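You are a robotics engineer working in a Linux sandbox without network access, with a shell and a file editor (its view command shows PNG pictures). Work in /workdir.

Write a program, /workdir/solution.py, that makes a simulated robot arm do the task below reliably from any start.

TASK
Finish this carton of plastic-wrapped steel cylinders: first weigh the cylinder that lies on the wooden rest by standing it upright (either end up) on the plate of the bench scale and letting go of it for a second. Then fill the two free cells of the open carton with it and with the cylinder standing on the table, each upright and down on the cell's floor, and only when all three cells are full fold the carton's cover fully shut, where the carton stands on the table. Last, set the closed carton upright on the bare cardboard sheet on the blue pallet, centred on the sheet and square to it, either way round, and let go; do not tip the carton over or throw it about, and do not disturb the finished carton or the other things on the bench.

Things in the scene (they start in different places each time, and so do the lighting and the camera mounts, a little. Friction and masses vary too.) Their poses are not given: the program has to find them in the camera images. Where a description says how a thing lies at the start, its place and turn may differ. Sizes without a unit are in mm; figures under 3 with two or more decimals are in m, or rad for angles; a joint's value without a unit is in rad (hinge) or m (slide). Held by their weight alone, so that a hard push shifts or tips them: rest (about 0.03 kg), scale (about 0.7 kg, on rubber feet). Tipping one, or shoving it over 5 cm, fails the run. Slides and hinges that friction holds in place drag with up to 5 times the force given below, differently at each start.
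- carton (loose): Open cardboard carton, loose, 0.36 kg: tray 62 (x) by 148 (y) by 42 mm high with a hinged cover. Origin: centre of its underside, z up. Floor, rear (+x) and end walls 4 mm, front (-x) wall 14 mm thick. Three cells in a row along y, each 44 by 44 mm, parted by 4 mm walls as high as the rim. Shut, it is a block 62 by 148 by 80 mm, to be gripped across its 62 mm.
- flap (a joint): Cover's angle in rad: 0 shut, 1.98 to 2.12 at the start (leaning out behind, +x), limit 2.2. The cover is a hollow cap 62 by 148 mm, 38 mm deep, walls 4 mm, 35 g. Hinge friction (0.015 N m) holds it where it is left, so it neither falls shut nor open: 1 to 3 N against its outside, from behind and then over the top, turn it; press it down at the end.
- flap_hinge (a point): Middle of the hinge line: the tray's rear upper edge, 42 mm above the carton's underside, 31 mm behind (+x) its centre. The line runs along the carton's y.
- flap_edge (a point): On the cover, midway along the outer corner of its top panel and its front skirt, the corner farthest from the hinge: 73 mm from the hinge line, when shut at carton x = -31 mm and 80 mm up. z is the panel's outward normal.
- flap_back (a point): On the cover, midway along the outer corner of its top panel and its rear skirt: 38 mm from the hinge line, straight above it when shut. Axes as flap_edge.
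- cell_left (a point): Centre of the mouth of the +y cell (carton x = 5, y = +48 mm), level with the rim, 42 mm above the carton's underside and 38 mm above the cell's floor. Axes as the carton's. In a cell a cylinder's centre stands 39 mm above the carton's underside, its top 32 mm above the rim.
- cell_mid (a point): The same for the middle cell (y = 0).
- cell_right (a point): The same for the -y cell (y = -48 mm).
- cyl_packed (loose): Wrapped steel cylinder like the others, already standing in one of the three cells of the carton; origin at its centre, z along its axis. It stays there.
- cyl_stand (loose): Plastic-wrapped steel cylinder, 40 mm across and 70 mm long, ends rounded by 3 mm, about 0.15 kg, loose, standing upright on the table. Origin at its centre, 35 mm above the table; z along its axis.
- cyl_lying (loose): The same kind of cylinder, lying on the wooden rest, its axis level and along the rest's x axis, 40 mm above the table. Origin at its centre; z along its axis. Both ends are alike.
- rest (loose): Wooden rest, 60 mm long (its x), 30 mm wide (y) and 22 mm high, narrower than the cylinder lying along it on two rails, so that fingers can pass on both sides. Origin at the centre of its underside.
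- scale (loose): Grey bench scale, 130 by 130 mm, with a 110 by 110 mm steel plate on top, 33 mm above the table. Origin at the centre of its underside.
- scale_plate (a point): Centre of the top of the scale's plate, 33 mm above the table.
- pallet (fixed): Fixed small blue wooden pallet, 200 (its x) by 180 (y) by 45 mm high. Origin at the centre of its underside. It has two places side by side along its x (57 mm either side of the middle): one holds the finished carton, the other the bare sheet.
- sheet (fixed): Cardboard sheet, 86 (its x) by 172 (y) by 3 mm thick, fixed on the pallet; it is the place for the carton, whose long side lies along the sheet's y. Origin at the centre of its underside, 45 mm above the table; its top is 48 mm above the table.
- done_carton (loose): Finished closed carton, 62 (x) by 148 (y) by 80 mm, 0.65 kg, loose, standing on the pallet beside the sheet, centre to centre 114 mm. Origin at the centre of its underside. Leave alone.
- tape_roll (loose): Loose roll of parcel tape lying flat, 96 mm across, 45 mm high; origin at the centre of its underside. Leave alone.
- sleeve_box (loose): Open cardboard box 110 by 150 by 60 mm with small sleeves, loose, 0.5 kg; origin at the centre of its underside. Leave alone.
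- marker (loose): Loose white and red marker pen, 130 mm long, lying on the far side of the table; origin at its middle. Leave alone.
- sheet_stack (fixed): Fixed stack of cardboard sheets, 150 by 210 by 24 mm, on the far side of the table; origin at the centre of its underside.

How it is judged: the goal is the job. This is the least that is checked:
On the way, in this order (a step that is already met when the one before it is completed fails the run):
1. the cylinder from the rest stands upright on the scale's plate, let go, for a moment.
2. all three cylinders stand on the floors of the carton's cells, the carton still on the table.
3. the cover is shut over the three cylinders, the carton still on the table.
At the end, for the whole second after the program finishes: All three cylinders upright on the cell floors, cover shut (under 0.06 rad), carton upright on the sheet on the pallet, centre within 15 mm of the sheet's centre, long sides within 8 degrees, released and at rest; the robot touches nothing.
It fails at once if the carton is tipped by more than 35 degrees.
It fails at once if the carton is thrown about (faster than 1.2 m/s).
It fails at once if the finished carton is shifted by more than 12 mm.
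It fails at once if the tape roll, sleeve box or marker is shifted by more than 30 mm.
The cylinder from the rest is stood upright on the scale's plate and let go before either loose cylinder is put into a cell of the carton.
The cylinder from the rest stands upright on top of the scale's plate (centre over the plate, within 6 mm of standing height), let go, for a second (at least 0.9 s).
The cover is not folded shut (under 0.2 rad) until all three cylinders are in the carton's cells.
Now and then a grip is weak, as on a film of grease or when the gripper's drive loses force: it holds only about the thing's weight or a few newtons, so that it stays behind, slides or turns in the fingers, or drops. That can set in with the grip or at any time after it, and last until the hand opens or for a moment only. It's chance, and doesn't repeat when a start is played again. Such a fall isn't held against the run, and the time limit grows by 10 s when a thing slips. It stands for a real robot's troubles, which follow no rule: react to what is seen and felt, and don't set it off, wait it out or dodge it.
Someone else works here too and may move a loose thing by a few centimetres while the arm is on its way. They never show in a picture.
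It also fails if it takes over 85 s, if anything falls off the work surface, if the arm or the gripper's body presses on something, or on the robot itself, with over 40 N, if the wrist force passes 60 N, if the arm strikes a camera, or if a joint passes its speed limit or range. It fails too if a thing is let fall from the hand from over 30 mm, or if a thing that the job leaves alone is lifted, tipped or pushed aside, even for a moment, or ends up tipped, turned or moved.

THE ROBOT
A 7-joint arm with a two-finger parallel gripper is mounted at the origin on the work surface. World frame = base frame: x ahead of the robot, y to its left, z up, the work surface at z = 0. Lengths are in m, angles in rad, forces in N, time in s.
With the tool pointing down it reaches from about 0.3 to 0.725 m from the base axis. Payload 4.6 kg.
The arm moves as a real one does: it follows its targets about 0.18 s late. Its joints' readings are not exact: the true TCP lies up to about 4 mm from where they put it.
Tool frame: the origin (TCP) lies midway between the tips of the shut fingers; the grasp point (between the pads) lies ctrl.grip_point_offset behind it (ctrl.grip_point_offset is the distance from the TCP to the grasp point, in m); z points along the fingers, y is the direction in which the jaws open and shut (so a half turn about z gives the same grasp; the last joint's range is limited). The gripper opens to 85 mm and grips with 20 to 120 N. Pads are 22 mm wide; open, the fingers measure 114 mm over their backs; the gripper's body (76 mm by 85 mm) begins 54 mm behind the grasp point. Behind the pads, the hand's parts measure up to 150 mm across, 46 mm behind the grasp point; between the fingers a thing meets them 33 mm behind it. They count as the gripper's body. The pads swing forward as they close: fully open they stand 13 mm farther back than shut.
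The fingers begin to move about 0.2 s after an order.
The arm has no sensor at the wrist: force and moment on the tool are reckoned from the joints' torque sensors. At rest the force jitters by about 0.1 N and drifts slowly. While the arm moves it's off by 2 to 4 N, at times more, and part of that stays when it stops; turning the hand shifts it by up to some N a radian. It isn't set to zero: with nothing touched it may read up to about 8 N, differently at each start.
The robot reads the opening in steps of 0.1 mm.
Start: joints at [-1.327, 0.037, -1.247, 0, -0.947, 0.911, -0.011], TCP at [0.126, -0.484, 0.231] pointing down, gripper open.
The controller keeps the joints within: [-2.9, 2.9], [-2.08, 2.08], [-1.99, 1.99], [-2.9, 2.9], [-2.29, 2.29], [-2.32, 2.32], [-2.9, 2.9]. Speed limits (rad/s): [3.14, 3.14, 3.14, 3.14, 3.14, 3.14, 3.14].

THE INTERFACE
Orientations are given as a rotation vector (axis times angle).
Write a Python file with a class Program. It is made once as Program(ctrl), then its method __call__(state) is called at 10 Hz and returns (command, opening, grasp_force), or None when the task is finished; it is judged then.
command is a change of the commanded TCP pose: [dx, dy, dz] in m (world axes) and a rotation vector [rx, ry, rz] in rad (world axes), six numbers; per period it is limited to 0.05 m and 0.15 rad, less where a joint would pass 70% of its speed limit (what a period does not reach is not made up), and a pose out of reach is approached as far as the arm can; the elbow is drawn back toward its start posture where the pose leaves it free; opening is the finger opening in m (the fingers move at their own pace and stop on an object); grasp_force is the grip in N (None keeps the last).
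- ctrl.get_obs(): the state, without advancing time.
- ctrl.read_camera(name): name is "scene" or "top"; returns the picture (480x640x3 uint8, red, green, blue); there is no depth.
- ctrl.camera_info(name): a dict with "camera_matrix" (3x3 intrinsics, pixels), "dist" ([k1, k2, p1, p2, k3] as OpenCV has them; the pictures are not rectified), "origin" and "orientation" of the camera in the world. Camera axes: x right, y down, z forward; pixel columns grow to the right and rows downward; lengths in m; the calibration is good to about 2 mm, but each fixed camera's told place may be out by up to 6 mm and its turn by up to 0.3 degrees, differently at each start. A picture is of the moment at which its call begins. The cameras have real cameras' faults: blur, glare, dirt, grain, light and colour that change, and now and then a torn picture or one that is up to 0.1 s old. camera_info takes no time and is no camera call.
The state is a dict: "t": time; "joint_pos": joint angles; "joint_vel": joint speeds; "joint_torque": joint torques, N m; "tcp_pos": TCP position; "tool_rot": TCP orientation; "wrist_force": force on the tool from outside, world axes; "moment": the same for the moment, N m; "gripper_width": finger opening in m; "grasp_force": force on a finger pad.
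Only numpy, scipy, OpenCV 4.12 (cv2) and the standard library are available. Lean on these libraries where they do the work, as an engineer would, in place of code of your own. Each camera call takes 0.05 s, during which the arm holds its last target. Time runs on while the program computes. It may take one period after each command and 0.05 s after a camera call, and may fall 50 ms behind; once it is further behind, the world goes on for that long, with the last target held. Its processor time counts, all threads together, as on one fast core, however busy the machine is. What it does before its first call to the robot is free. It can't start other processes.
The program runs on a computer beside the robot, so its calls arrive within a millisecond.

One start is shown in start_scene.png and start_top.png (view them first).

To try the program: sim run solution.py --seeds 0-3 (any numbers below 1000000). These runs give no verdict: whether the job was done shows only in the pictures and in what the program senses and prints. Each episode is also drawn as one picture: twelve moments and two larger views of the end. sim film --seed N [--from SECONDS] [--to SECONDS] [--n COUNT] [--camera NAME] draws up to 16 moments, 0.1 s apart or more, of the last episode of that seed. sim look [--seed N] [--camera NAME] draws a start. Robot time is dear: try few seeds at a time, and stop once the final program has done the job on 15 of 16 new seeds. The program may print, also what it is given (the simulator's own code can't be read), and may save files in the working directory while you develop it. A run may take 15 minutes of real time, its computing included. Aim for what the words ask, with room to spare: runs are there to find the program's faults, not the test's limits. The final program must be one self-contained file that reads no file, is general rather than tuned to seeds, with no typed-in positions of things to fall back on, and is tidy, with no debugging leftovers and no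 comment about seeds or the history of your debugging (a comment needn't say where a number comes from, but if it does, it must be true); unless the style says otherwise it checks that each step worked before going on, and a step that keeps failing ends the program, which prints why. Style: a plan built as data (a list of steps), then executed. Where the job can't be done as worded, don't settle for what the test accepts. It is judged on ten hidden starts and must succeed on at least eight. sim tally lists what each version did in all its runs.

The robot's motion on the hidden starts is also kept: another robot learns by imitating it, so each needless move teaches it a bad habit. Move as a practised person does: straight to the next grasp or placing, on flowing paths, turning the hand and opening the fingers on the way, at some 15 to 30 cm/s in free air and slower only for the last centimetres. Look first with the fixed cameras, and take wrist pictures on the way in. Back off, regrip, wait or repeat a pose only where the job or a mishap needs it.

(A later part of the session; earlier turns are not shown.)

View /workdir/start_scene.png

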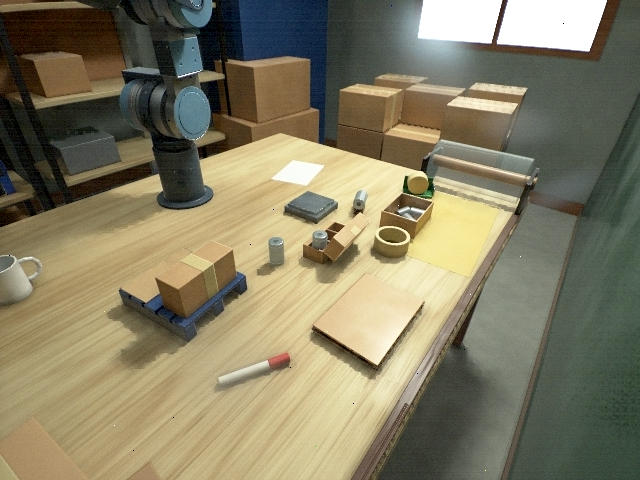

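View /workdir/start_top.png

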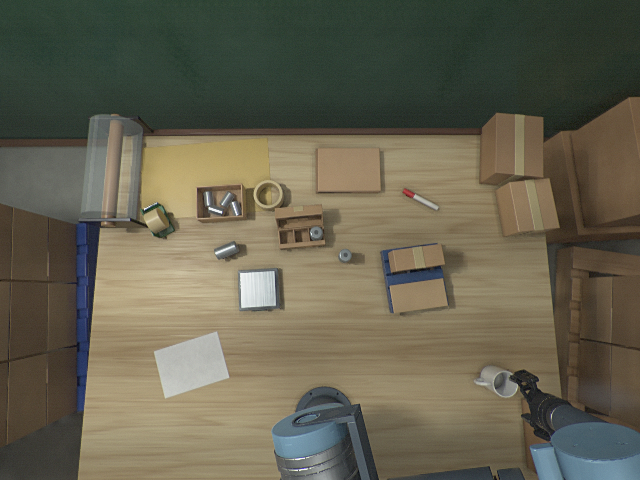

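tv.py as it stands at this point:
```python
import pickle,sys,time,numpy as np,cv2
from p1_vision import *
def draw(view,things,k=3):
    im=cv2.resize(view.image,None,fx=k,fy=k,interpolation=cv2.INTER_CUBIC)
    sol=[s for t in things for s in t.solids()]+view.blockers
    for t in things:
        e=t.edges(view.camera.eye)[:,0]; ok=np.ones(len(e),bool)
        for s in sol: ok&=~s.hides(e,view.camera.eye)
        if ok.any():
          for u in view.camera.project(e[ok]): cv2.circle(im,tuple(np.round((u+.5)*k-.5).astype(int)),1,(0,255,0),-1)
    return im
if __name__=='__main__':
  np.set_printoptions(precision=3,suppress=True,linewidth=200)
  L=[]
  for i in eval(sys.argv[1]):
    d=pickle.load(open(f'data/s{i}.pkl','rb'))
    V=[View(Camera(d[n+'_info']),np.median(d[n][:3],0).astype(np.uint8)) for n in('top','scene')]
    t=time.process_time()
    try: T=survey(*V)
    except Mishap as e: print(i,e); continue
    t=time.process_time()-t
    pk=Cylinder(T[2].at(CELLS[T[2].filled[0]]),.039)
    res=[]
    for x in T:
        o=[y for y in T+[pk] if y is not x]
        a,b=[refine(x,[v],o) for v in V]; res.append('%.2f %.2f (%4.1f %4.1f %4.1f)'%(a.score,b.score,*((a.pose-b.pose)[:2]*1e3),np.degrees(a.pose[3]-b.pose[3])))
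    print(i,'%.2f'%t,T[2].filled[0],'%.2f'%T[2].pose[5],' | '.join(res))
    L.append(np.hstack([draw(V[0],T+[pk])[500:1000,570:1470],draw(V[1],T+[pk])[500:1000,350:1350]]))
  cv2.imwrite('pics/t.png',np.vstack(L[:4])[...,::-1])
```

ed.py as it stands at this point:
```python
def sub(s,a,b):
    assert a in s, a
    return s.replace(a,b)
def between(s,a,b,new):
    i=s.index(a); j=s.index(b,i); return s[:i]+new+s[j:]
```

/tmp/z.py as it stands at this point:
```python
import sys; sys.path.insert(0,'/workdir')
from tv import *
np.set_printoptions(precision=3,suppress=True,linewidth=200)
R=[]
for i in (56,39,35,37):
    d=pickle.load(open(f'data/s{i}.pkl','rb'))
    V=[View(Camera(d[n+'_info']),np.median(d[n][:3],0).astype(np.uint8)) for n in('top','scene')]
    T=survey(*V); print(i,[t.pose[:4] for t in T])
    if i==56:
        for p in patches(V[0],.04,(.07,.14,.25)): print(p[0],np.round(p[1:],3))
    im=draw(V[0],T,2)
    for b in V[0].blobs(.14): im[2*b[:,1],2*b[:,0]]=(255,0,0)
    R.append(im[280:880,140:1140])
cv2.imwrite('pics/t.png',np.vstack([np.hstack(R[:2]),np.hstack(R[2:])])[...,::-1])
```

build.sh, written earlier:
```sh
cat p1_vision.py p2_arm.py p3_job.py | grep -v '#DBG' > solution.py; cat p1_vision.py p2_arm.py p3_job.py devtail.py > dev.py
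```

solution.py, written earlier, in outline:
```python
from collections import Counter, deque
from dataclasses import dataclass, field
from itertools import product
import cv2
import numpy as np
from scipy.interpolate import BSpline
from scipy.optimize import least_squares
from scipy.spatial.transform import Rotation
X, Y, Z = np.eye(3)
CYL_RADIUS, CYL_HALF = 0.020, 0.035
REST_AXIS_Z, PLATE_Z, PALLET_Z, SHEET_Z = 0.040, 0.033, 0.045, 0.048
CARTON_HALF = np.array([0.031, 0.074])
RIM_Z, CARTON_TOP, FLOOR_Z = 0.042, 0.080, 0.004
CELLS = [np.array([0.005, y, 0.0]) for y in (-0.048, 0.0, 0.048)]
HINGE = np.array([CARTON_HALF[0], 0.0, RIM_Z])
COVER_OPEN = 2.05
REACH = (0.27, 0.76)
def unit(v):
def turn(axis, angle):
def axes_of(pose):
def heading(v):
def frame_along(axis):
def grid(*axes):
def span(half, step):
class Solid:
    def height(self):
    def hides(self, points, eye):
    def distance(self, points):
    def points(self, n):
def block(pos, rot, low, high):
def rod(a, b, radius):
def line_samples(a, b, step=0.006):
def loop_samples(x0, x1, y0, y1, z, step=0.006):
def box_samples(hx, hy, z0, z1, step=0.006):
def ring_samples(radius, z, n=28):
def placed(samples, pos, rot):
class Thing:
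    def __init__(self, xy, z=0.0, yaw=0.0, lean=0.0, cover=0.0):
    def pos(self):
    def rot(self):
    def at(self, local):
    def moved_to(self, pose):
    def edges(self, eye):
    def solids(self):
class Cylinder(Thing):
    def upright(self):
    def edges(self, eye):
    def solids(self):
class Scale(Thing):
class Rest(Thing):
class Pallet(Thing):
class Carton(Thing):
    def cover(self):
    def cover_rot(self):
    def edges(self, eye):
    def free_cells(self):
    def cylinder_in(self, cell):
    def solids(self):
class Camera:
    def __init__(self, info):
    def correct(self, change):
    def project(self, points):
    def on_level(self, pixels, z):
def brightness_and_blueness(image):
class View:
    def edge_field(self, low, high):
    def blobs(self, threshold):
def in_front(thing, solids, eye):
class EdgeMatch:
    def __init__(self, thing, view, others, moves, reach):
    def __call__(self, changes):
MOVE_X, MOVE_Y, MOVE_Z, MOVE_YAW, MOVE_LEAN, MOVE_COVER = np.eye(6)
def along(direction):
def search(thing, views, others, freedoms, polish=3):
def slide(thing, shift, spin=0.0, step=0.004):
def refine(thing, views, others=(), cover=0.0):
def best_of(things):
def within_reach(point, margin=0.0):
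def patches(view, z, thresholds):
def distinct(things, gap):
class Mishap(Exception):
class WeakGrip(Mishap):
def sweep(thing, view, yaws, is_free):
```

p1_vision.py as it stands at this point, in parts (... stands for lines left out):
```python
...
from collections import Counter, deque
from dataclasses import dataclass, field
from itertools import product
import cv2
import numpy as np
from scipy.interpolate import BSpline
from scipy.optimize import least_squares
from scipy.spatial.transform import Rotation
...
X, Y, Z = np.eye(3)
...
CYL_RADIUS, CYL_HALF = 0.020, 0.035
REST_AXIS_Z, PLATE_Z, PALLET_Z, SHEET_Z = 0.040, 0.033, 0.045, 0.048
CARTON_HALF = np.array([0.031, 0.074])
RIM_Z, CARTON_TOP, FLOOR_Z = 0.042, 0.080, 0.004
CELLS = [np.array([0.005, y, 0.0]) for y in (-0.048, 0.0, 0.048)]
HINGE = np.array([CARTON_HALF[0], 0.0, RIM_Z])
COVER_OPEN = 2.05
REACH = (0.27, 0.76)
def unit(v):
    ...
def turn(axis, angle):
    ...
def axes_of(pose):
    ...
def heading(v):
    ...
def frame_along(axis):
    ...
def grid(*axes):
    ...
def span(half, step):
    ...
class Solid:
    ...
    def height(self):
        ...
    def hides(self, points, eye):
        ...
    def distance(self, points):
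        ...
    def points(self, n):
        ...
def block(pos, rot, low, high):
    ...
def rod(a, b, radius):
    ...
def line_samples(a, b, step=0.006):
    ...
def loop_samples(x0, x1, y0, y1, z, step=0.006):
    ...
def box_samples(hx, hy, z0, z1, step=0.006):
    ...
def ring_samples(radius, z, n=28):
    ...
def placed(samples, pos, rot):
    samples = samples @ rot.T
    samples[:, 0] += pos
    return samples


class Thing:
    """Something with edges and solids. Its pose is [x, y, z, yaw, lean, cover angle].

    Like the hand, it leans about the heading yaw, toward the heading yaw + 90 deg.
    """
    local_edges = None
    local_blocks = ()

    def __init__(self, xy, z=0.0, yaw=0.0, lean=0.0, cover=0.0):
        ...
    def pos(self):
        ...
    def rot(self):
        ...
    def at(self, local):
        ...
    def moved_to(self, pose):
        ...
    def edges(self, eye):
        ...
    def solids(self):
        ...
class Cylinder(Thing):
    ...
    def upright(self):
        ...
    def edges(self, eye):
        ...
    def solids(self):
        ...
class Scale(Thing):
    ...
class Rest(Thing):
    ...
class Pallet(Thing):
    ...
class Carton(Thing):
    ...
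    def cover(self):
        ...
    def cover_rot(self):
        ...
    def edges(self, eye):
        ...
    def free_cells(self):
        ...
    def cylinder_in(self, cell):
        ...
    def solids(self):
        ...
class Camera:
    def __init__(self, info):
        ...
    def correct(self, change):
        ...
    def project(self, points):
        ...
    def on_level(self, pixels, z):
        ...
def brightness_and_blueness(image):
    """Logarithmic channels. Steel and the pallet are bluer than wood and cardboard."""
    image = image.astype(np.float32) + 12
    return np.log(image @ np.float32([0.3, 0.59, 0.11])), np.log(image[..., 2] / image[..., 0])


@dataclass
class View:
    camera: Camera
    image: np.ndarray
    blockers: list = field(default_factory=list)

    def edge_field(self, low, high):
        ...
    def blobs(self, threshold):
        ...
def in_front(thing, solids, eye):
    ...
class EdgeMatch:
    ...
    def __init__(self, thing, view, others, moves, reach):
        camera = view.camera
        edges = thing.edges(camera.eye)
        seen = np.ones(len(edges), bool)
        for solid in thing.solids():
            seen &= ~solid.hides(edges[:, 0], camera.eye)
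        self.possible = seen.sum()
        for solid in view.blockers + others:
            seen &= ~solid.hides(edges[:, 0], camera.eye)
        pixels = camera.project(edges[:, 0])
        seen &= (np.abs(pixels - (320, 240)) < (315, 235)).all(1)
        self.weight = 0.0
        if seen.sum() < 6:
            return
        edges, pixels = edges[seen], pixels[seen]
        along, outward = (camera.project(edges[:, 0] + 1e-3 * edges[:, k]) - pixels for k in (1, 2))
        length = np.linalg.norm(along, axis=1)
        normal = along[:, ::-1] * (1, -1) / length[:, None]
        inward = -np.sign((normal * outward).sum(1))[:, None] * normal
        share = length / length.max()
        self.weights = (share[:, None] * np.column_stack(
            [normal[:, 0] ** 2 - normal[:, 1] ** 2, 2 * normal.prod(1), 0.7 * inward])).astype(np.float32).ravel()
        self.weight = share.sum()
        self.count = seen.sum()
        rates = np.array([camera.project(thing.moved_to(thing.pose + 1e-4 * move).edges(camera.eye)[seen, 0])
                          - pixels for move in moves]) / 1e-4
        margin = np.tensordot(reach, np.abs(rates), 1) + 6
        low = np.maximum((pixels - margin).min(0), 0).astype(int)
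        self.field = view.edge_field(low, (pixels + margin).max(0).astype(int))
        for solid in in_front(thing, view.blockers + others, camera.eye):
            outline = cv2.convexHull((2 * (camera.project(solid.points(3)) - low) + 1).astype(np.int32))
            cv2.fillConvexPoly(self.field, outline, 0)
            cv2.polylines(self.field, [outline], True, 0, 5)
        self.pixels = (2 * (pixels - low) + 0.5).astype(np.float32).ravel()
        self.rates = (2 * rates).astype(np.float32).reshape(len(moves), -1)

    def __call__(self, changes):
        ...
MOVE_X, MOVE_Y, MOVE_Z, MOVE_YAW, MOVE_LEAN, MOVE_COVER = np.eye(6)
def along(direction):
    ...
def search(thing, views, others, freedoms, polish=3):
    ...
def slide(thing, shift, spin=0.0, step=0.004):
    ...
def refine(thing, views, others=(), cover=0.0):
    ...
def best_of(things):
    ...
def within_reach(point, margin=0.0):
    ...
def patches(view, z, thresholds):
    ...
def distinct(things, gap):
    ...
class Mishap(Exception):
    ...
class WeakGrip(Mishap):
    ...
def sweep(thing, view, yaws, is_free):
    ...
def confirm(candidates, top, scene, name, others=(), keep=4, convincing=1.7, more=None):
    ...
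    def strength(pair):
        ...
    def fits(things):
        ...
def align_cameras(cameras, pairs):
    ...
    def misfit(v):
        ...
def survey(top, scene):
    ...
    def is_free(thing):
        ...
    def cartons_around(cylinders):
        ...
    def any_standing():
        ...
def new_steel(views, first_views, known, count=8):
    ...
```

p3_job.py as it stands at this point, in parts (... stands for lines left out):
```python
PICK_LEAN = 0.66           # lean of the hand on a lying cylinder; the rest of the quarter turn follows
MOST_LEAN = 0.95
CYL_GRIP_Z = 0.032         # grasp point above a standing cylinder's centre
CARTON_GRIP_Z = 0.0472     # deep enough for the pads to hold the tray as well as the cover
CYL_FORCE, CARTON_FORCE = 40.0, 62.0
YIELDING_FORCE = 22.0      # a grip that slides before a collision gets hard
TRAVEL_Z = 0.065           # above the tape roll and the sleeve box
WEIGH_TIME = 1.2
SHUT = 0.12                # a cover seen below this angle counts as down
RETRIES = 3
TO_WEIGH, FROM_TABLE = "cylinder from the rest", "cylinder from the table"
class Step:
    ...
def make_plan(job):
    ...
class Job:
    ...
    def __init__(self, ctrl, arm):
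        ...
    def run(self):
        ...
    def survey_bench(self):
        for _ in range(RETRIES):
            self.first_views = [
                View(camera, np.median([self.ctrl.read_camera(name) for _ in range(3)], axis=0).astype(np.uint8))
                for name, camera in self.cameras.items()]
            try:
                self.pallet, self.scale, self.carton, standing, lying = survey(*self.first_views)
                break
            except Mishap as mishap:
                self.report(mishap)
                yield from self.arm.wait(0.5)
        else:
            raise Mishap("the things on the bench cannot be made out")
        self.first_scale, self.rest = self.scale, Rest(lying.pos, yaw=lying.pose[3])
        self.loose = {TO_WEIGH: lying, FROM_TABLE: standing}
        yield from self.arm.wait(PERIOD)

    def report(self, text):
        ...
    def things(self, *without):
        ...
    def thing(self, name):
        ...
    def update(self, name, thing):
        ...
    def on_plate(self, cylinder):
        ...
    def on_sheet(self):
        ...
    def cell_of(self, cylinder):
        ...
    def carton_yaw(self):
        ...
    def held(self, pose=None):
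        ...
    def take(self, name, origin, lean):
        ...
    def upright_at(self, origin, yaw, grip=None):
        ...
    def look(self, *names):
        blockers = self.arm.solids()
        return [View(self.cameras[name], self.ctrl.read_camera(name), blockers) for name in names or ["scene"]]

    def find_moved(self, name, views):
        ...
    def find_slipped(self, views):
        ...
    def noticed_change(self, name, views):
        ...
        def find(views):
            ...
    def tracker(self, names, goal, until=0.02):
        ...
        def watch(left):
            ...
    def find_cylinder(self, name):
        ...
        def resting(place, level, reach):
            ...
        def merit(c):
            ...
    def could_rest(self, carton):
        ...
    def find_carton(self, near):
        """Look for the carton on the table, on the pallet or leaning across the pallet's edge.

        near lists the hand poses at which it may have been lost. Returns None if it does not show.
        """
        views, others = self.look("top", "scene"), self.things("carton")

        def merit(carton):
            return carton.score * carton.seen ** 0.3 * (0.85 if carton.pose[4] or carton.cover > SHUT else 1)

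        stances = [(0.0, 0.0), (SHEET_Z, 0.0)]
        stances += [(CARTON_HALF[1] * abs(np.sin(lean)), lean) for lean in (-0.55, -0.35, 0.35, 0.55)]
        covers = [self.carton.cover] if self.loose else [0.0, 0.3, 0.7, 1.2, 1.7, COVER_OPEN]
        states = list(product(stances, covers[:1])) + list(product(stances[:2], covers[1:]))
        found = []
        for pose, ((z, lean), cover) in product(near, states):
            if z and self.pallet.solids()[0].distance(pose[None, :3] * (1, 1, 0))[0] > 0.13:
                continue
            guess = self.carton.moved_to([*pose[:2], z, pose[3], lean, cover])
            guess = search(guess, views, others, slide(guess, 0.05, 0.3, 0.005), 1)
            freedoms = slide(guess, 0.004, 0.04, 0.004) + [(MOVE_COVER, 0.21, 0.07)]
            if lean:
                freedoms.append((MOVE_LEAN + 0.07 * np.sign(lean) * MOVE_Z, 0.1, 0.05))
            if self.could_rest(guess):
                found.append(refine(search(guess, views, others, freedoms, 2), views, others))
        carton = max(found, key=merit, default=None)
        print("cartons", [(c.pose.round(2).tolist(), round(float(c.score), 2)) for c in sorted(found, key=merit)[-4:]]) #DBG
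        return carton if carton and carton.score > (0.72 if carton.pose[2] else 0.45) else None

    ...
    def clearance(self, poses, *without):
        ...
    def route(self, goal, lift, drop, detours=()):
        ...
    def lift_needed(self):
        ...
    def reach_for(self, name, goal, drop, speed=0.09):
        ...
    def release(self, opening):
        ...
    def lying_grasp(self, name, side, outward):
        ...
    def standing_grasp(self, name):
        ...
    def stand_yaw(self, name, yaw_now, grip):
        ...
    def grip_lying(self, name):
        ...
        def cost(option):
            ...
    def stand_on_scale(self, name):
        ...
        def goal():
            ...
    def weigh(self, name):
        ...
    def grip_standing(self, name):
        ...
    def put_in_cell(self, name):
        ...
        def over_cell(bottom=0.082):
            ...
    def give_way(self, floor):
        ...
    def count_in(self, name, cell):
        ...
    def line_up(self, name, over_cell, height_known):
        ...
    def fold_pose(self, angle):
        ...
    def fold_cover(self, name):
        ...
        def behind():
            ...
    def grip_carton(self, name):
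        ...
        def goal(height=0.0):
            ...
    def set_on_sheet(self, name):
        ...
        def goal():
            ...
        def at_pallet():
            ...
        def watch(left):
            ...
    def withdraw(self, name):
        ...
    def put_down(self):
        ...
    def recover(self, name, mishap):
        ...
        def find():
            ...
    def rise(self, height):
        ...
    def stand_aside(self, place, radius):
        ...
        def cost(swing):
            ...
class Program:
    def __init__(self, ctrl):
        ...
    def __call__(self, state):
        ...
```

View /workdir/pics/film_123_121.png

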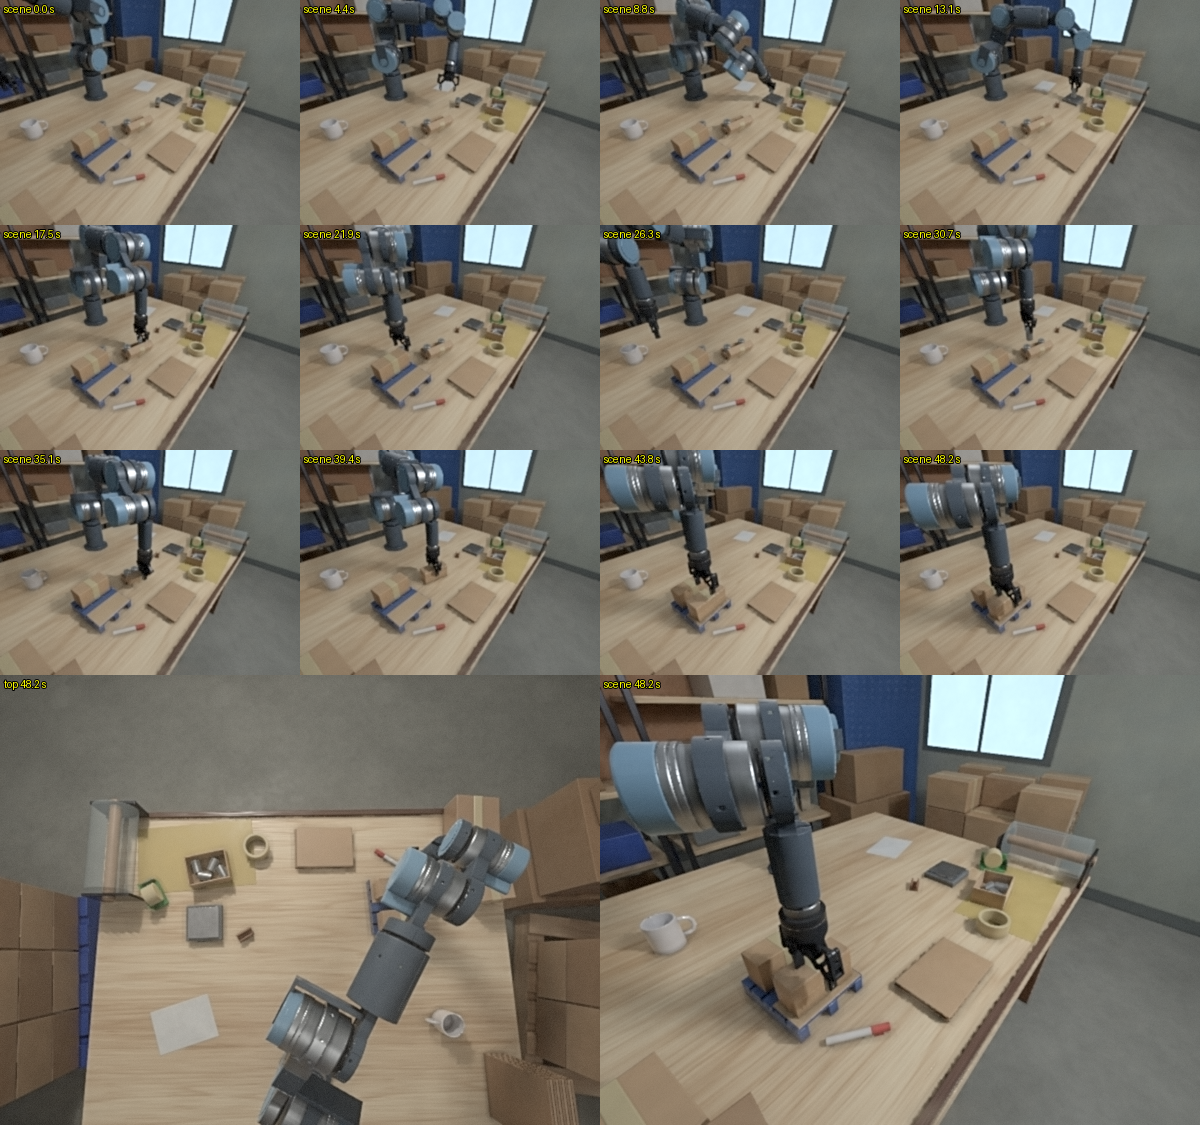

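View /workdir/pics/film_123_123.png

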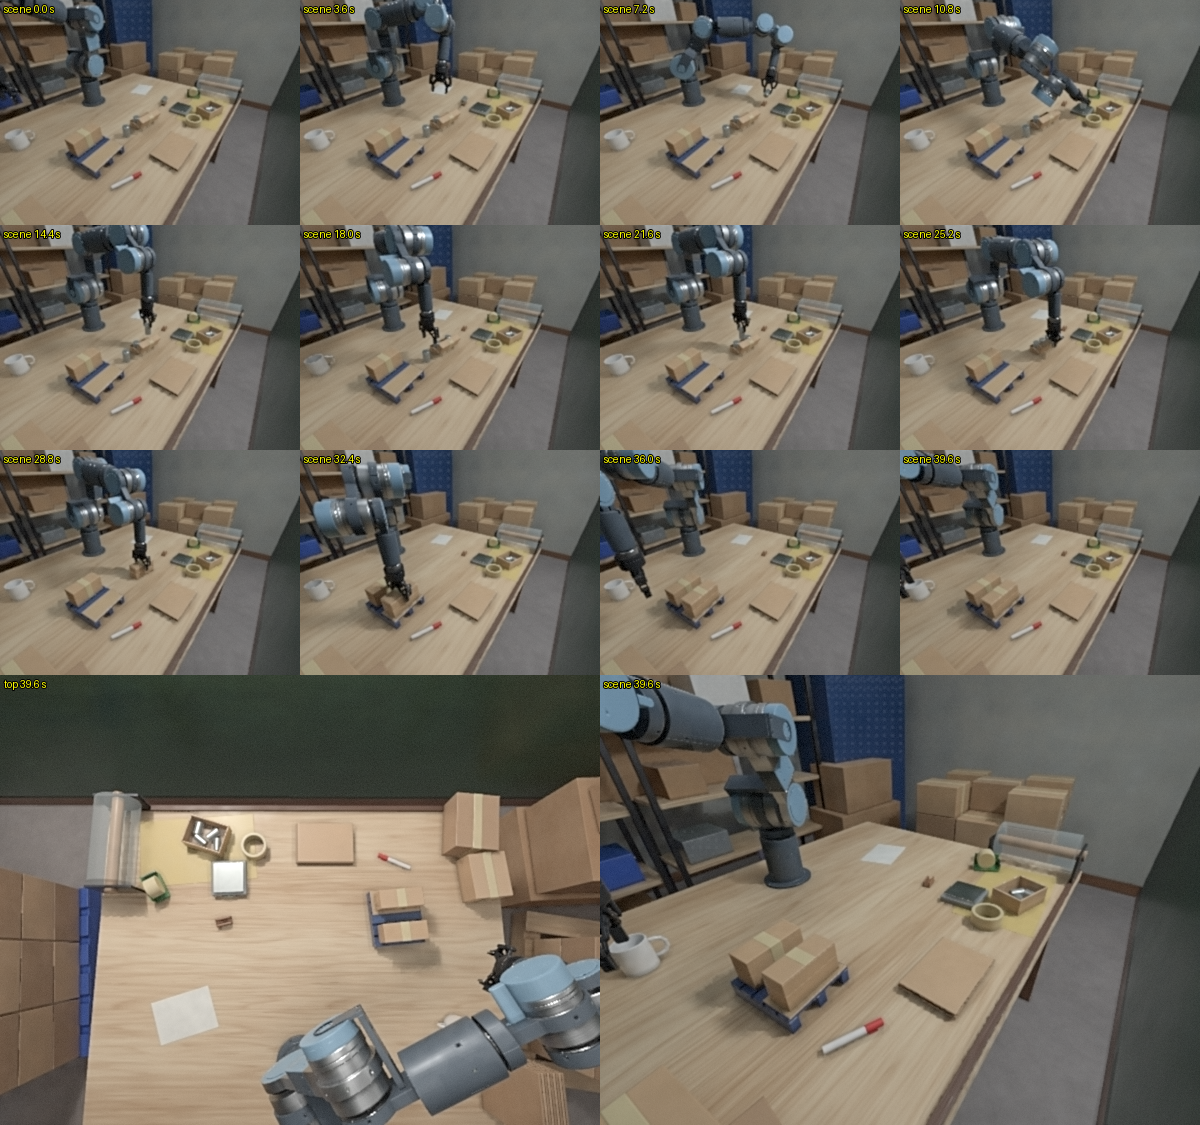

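```bash
cd /workdir && sim run dev.py --seeds 121,123 2>&1 | cut -c1-330
```

```text
seed 121: ran (36.41 s, 1.21 s of it while the program computed)
  peaks (forces smoothed over 0.04 s; joint_speed as a share of its limit): {'wrist_N': 22.0, 'joint_speed': 0.5}; upsets: ['scale was moved 15 mm at 4.8 s']
  printed:
    key 385406
    7.6 s: the scale has been moved
    slipratio 0.46 0.59 [-0.032 -1.162]
    hover [-0.7 -0.7  3.8] 1.15
    bottom 6.6 [-0.4 -0.8  0.8]
    hover [-0.3 -0.3  1.9] 1.15
    bottom 6.6 [-0.2  0.1 -0. ]
    sheet True 0.0485
    final [ 0.1 -1.5  0. ] -0.003 0.072 0.5 0.9
    35.0 s: done
    1.3:grip_lying 6.5:stand_on_scale 11.0:weigh 12.4:rel[-2.  -1.2  0. ] 12.4:grip_standing 13.1:rel[ 1.9 -0.5  0. ] 13.1:put_in_cell 15.5:rel[-2.1  0.8  0. ] 17.7:grip_standing 21.0:put_in_cell 22.9:rel[-1.   0.4  0. ] 25.1:fold_cover 28.6:rel[0.  0.  0.4] 28.6:grip_carton 30.9:set_on_sheet 34.3:withdraw offset [-3.2 -0.4  0.4
seed 123: ran (40.32 s, 2.47 s of it while the program computed)
  peaks (forces smoothed over 0.04 s; joint_speed as a share of its limit): {'wrist_N': 23.24, 'joint_speed': 0.38}; upsets: ['scale was moved 18 mm at 4.1 s']
  printed:
    key 390722
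    7.7 s: the scale has been moved
    hover [-0.7 -0.5  2.4] 1.17
    bottom 6.6 [-1.5 -0.2 -0. ]
    hover [0.6 0.5 2.3] 0.85
    bottom 6.6 [0.5 0.2 0.2]
    sheet True 0.0485
    final [ 0.9 -2.3  0. ] 0.0 -0.005 0.34 0.92
    33.5 s: withdraw (carton) failed: it does not stand shut and square on the sheet
    cartons [([0.57, -0.35, 0.05, 0.09, 0.0, 2.21], 0.38), ([0.58, -0.36, 0.05, 0.1, 0.0, 1.36], 0.43), ([0.61, -0.36, 0.05, 0.09, 0.0, 0.14], 0.47), ([0.61, -0.36, 0.05, 0.09, 0.0, 0.44], 0.49)]
    cartons [([0.58, -0.35, 0.05, 0.1, 0.0, 1.27], 0.26), ([0.58, -0.34, 0.05, 0.09, 0.0, 1.54], 0.27), ([0.61, -0.36, 0.05, 0.1, 0.0, 0.44], 0.3), ([0.57, -0.33, 0.05, 0.09, 0.0, 0.0], 0.41)]
    cartons [([0.58, -0.35, 0.05, 0.09, 0.0, 1.27], 0.26), ([0.58, -0.34, 0.05, 0.1, 0.0, 1.52], 0.27), ([0.61, -0.36, 0.05, 0.09, 0.0, 0.44], 0.33), ([0.57, -0.33, 0.05, 0.09, 0.0, 0.0], 0.4)]
    Giving up: cannot find the carton again
    1.1:grip_lying 6.5:stand_on_scale 10.6:weigh 11.9:rel[0.9 0.9 0. ] 11.9:grip_standing 12.7:rel[ 2.  -0.3  0. ] 12.7:put_in_cell 14.7:rel[-1.6  0.6  0. ] 16.9:grip_standing 19.6:rel[ 0.2 -0.   0. ] 19.6:put_in_cell 21.4:rel[-0.3  1.5  0. ] 23.6:fold_cover 27.0:rel[0.  0.  0.3] 27.0:grip_carton 29.3:set_on_sheet 32.9:withdraw 
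seed 121 drawn, picture: /workdir/pics/film_125_121.png
seed 123 drawn, picture: /workdir/pics/film_125_123.png
2 run
```

```bash
cd /workdir && cat > fin.py <<'E'
import pickle,glob,os
from tv import *
from solution import *
np.set_printoptions(precision=2,suppress=True,linewidth=200)
def cases():
  for f in sorted(glob.glob('logs/*.pkl'),key=os.path.getmtime):
    L=pickle.load(open(f,'rb'))
    tw=[t for t,n in L['steps'] if n=='withdraw']
    if not tw or 'first' not in L: continue
    C={}
    for n,v in L['cams'].items(): c=C[n]=Camera.__new__(Camera); c.eye,c.rot,c.matrix,c.dist=v
    first=[View(C[n],im) for n,im in zip(('top','scene'),L['first'])]
    ks=[k for k,l in enumerate(L['looks']) if l[0]>tw[0] and l[1]=='top' and l[2] is not None]
    s=[s for s in L['searches'] if s[0]>=ks[0] and s[1]=='Carton'][0]
    carton=Carton(s[2][:2],*s[2][2:]); carton.filled=(0,1,2)
    pallet=survey(*[View(Camera(dict(camera_matrix=v.camera.matrix,dist=v.camera.dist,origin=v.camera.eye,orientation=Rotation.from_matrix(v.camera.rot).as_rotvec())),v.image) for v in first])[0]
    for k in ks[:1]+ks[1:][-1:]:
        yield f[5:11],[View(C[l[1]],l[2],arm_solids(l[5])+hand_solids(l[3],l[4])) for l in L['looks'][k:k+2]],first,carton,pallet
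if __name__=='__main__':
  R=list(cases()); pickle.dump(R,open('fin.pkl','wb')); T=[]
  for key,V,first,c,p in R:
    r=refine(c,V,[p],.16); o=search(r,[View(a.camera,a.image,b.blockers) for a,b in zip(first,V)],[p],slide(r,.002,step=.002),0)
    print(key,(r.pose-c.pose)*[1e3,1e3,1,1,1,1],'%.2f old %.2f'%(r.score,o.score))
    u=(V[1].camera.project(c.pos+.04*Z)[0]*4).astype(int)
    for im in (cv2.resize(V[1].image,None,fx=4,fy=4,interpolation=2),draw(V[1],[r],4)): T.append(im[u[1]-250:u[1]+250,u[0]-250:u[0]+250])
  T=T[-12:]
  cv2.imwrite('pics/t.png',np.vstack([np.hstack(T[i:i+4]) for i in range(0,12,4)])[...,::-1])
E
OMP_NUM_THREADS=1 python fin.py
```

View /workdir/pics/t.png

```text
382803 [ 0.38  0.38  0.   -0.    0.   -0.01] 0.68 old 0.02
391787 [-1.87  1.    0.   -0.    0.   -0.01] 0.91 old -0.02
411320 [ 1.87  1.5   0.   -0.    0.   -0.03] 0.67 old 0.11
406320 [ 1.87 -1.25  0.   -0.01  0.    0.1 ] 0.93 old 0.08
393793 [ 0.    0.    0.   -0.01  0.    0.03] 0.92 old 0.02
380726 [-2.87 -0.12  0.    0.    0.    0.02] 0.79 old -0.00
393930 [1.38 2.37 0.   0.   0.   0.  ] 0.68 old 0.02
408788 [-2.25  0.62  0.   -0.    0.    0.01] 0.72 old 0.01
384194 [ 1.62 -0.12  0.    0.01  0.    0.01] 0.61 old 0.04
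405681 [-1.88  1.12  0.    0.    0.   -0.  ] 0.93 old 0.00
405684 [-1.25  1.12  0.   -0.01  0.   -0.01] 0.61 old 0.07
385406 [-0.62 -1.12  0.   -0.    0.    0.07] 0.50 old -0.05
390722 [ 0.25 -2.    0.    0.    0.   -0.01] 0.34 old 0.07
390722 [ 0.38 -1.62  0.   -0.    0.    0.  ] 0.40 old 0.06
```

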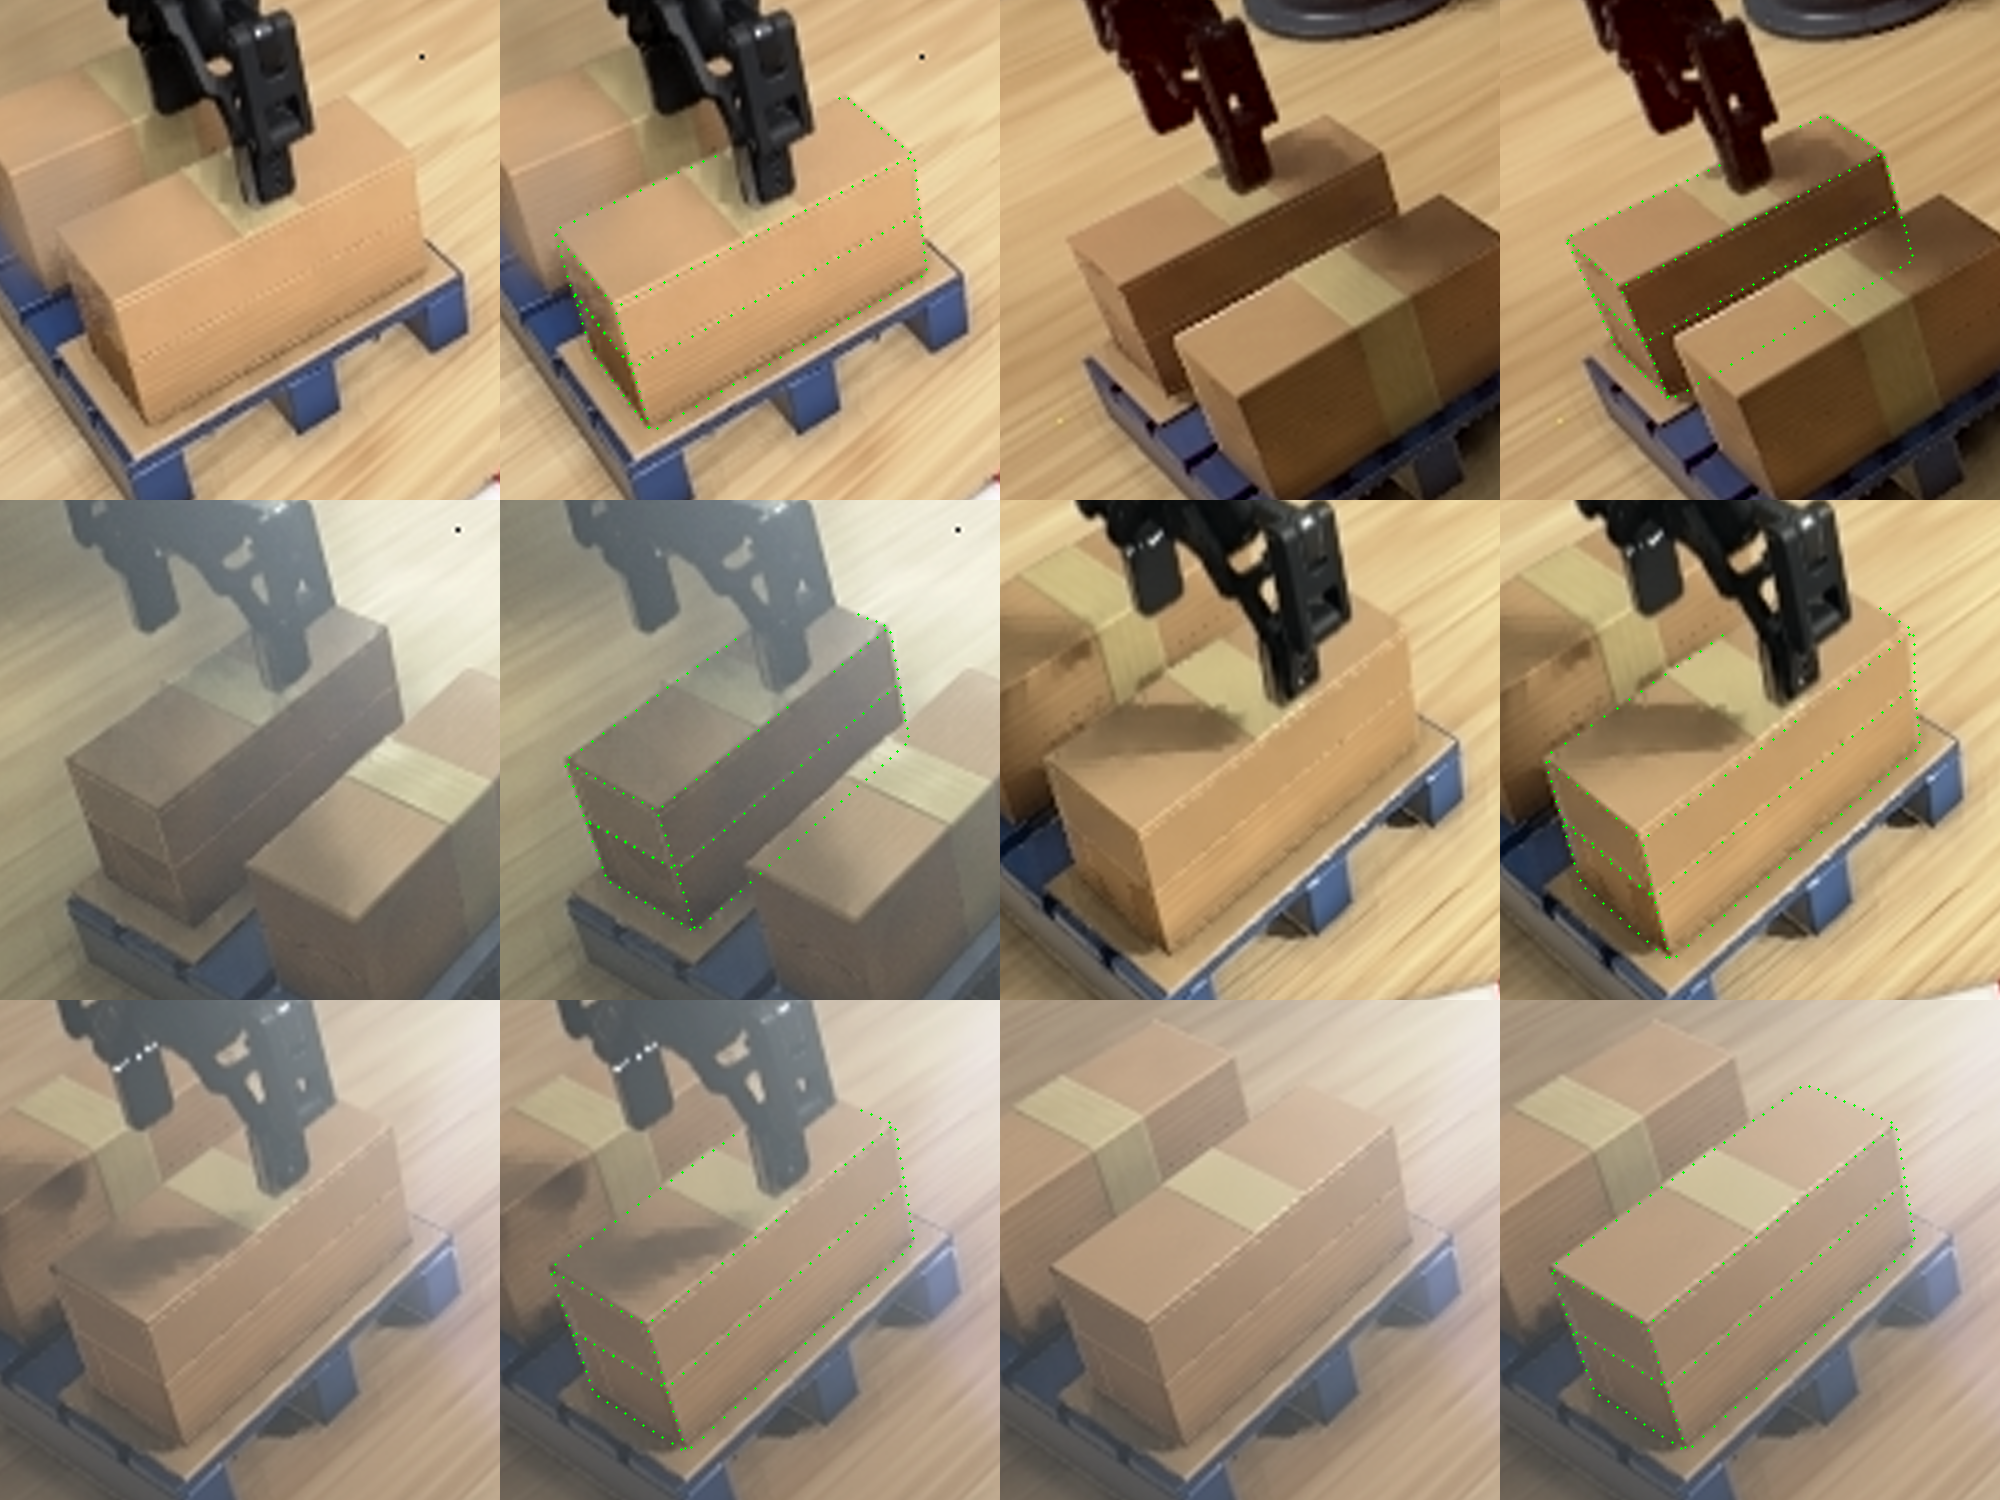

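```bash
cd /workdir && python - <<'E'
from ed import *
s=open('p1_vision.py').read()
s=sub(s,"""    local_edges = None
    local_blocks = ()
""","""    local_edges = None
    local_blocks = ()
    first_place = None   # if set, then far from there the first pictures' edges are not taken for its own
""")
s=sub(s,"""    blockers: list = field(default_factory=list)
""","""    blockers: list = field(default_factory=list)
    first: "View" = None
""")
s=sub(s,"""        self.field = view.edge_field(low, (pixels + margin).max(0).astype(int))
""","""        high = (pixels + margin).max(0).astype(int)
        self.field = view.edge_field(low, high)
        if thing.first_place is not None and np.linalg.norm(thing.pos - thing.first_place) > 0.1:
            self.field -= view.first.edge_field(low, high)
""")
open('p1_vision.py','w').write(s)
s=open('p3_job.py').read()
s=sub(s,"""        return [View(self.cameras[name], self.ctrl.read_camera(name), blockers) for name in names or ["scene"]]""",
"""        first = dict(zip(self.cameras, self.first_views))
        return [View(self.cameras[name], self.ctrl.read_camera(name), blockers, first[name])
                for name in names or ["scene"]]""")
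s=sub(s,"""        self.loose = {TO_WEIGH: lying, FROM_TABLE: standing}
""","""        self.loose = {TO_WEIGH: lying, FROM_TABLE: standing}
        self.carton.first_place = self.carton.pos
""")
s=sub(s,"carton.score > (0.72 if carton.pose[2] else 0.45) else None","carton.score > 0.3 else None")
open('p3_job.py','w').write(s)
E
sh build.sh; cat > /tmp/z.py <<'E'
import sys; sys.path.insert(0,'/workdir')
from fin import *
for key,V,first,c,p in pickle.load(open('fin.pkl','rb')):
    V=[View(v.camera,v.image,v.blockers,f) for v,f in zip(V,first)]
    out=key
    for fp in (None,np.zeros(3)):
        c.first_place=fp
        r=refine(c,V,[p],.16); th=refine(search(c,V,[p],slide(c,.06,.32),1),V,[p])
        wrong=[refine(c.moved_to(c.pose+d),V,[p],.16).score for d in (.02*MOVE_X,-.02*MOVE_X,.02*MOVE_Y,-.02*MOVE_Y,.06*MOVE_Y,.2*MOVE_YAW,.5*MOVE_COVER)]
        out+=' | here %.2f cov %5.2f there %.2f d %2.0f wrong %s'%(r.score,r.cover,th.score,np.linalg.norm(th.pos-c.pos)*1e3,np.round(max(wrong),2))
    j=Job.__new__(Job); j.look=lambda *a:V; j.things=lambda *a:[p]; j.pallet=p; j.carton=c; j.loose={}
    f=j.find_carton([c.pose[:5]]); print(out, f and ((f.pose-c.pose)*[1e3,1e3,1e3,1,1,1], round(float(f.score),2)))
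E
OMP_NUM_THREADS=1 python /tmp/z.py
```

```text
382803 | here 0.68 cov -0.01 there 0.68 d  1 wrong 0.44 | here 0.71 cov -0.01 there 0.70 d  0 wrong 0.48 (array([-2.5 ,  0.88,  0.  ,  0.01,  0.  ,  0.  ]), 0.76)
391787 | here 0.91 cov -0.01 there 0.92 d  2 wrong 0.61 | here 0.95 cov -0.02 there 0.96 d  2 wrong 0.64 (array([-2.  ,  1.12,  0.  ,  0.  ,  0.  , -0.04]), 0.95)
411320 | here 0.67 cov -0.03 there 0.66 d  2 wrong 0.57 | here 0.61 cov  0.03 there 0.59 d  2 wrong 0.34 (array([-1.87,  2.5 ,  0.  ,  0.  ,  0.  ,  0.05]), 0.6)
406320 | here 0.93 cov  0.10 there 0.97 d  1 wrong 0.66 | here 1.03 cov  0.00 there 1.03 d  1 wrong 0.7 (array([ 0.87, -0.38,  0.  , -0.02,  0.  ,  0.  ]), 1.03)
393793 | here 0.92 cov  0.03 there 0.91 d  0 wrong 0.61 | here 0.93 cov  0.03 there 0.91 d  1 wrong 0.51 (array([-0.38,  0.  ,  0.  , -0.  ,  0.  ,  0.02]), 0.93)
380726 | here 0.79 cov  0.02 there 0.79 d  3 wrong 0.52 | here 0.82 cov  0.01 there 0.83 d  3 wrong 0.56 (array([-3.  ,  0.  ,  0.  , -0.  ,  0.  ,  0.02]), 0.83)
393930 | here 0.68 cov  0.00 there 0.68 d  3 wrong 0.57 | here 0.68 cov -0.00 there 0.67 d  3 wrong 0.39 (array([1.38, 2.5 , 0.  , 0.  , 0.  , 0.  ]), 0.67)
408788 | here 0.72 cov  0.01 there 0.73 d  2 wrong 0.64 | here 0.72 cov  0.01 there 0.73 d  2 wrong 0.41 (array([-2.38,  0.63,  0.  ,  0.  ,  0.  ,  0.02]), 0.72)
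384194 | here 0.61 cov  0.01 there 0.64 d 55 wrong 0.41 | here 0.63 cov  0.01 there 0.63 d  2 wrong 0.48 (array([ 1.62, -0.12,  0.  , -0.  ,  0.  , -0.02]), 0.62)
405681 | here 0.93 cov -0.00 there 0.92 d  2 wrong 0.54 | here 0.93 cov -0.01 there 0.92 d  2 wrong 0.47 (array([-1.75,  1.25,  0.  , -0.  ,  0.  , -0.02]), 0.94)
405684 | here 0.61 cov -0.01 there 0.61 d  2 wrong 0.4 | here 0.59 cov -0.03 there 0.58 d  2 wrong 0.32 (array([-1.62,  1.  ,  0.  ,  0.  ,  0.  , -0.04]), 0.59)
385406 | here 0.50 cov  0.07 there 0.65 d 47 wrong 0.33 | here 0.57 cov  0.08 there 0.54 d  4 wrong 0.38 (array([-0.62, -1.  ,  0.  , -0.01,  0.  ,  0.05]), 0.56)
390722 | here 0.34 cov -0.01 there 0.40 d 48 wrong 0.23 | here 0.32 cov  0.09 there 0.28 d  2 wrong 0.26 (array([ 0.87, -2.12,  0.  , -0.  ,  0.  ,  0.09]), 0.31)
390722 | here 0.40 cov  0.00 there 0.40 d  2 wrong 0.32 | here 0.36 cov  0.01 there 0.36 d  2 wrong 0.24 (array([ 0.62, -1.75,  0.  , -0.01,  0.  ,  0.02]), 0.36)
```

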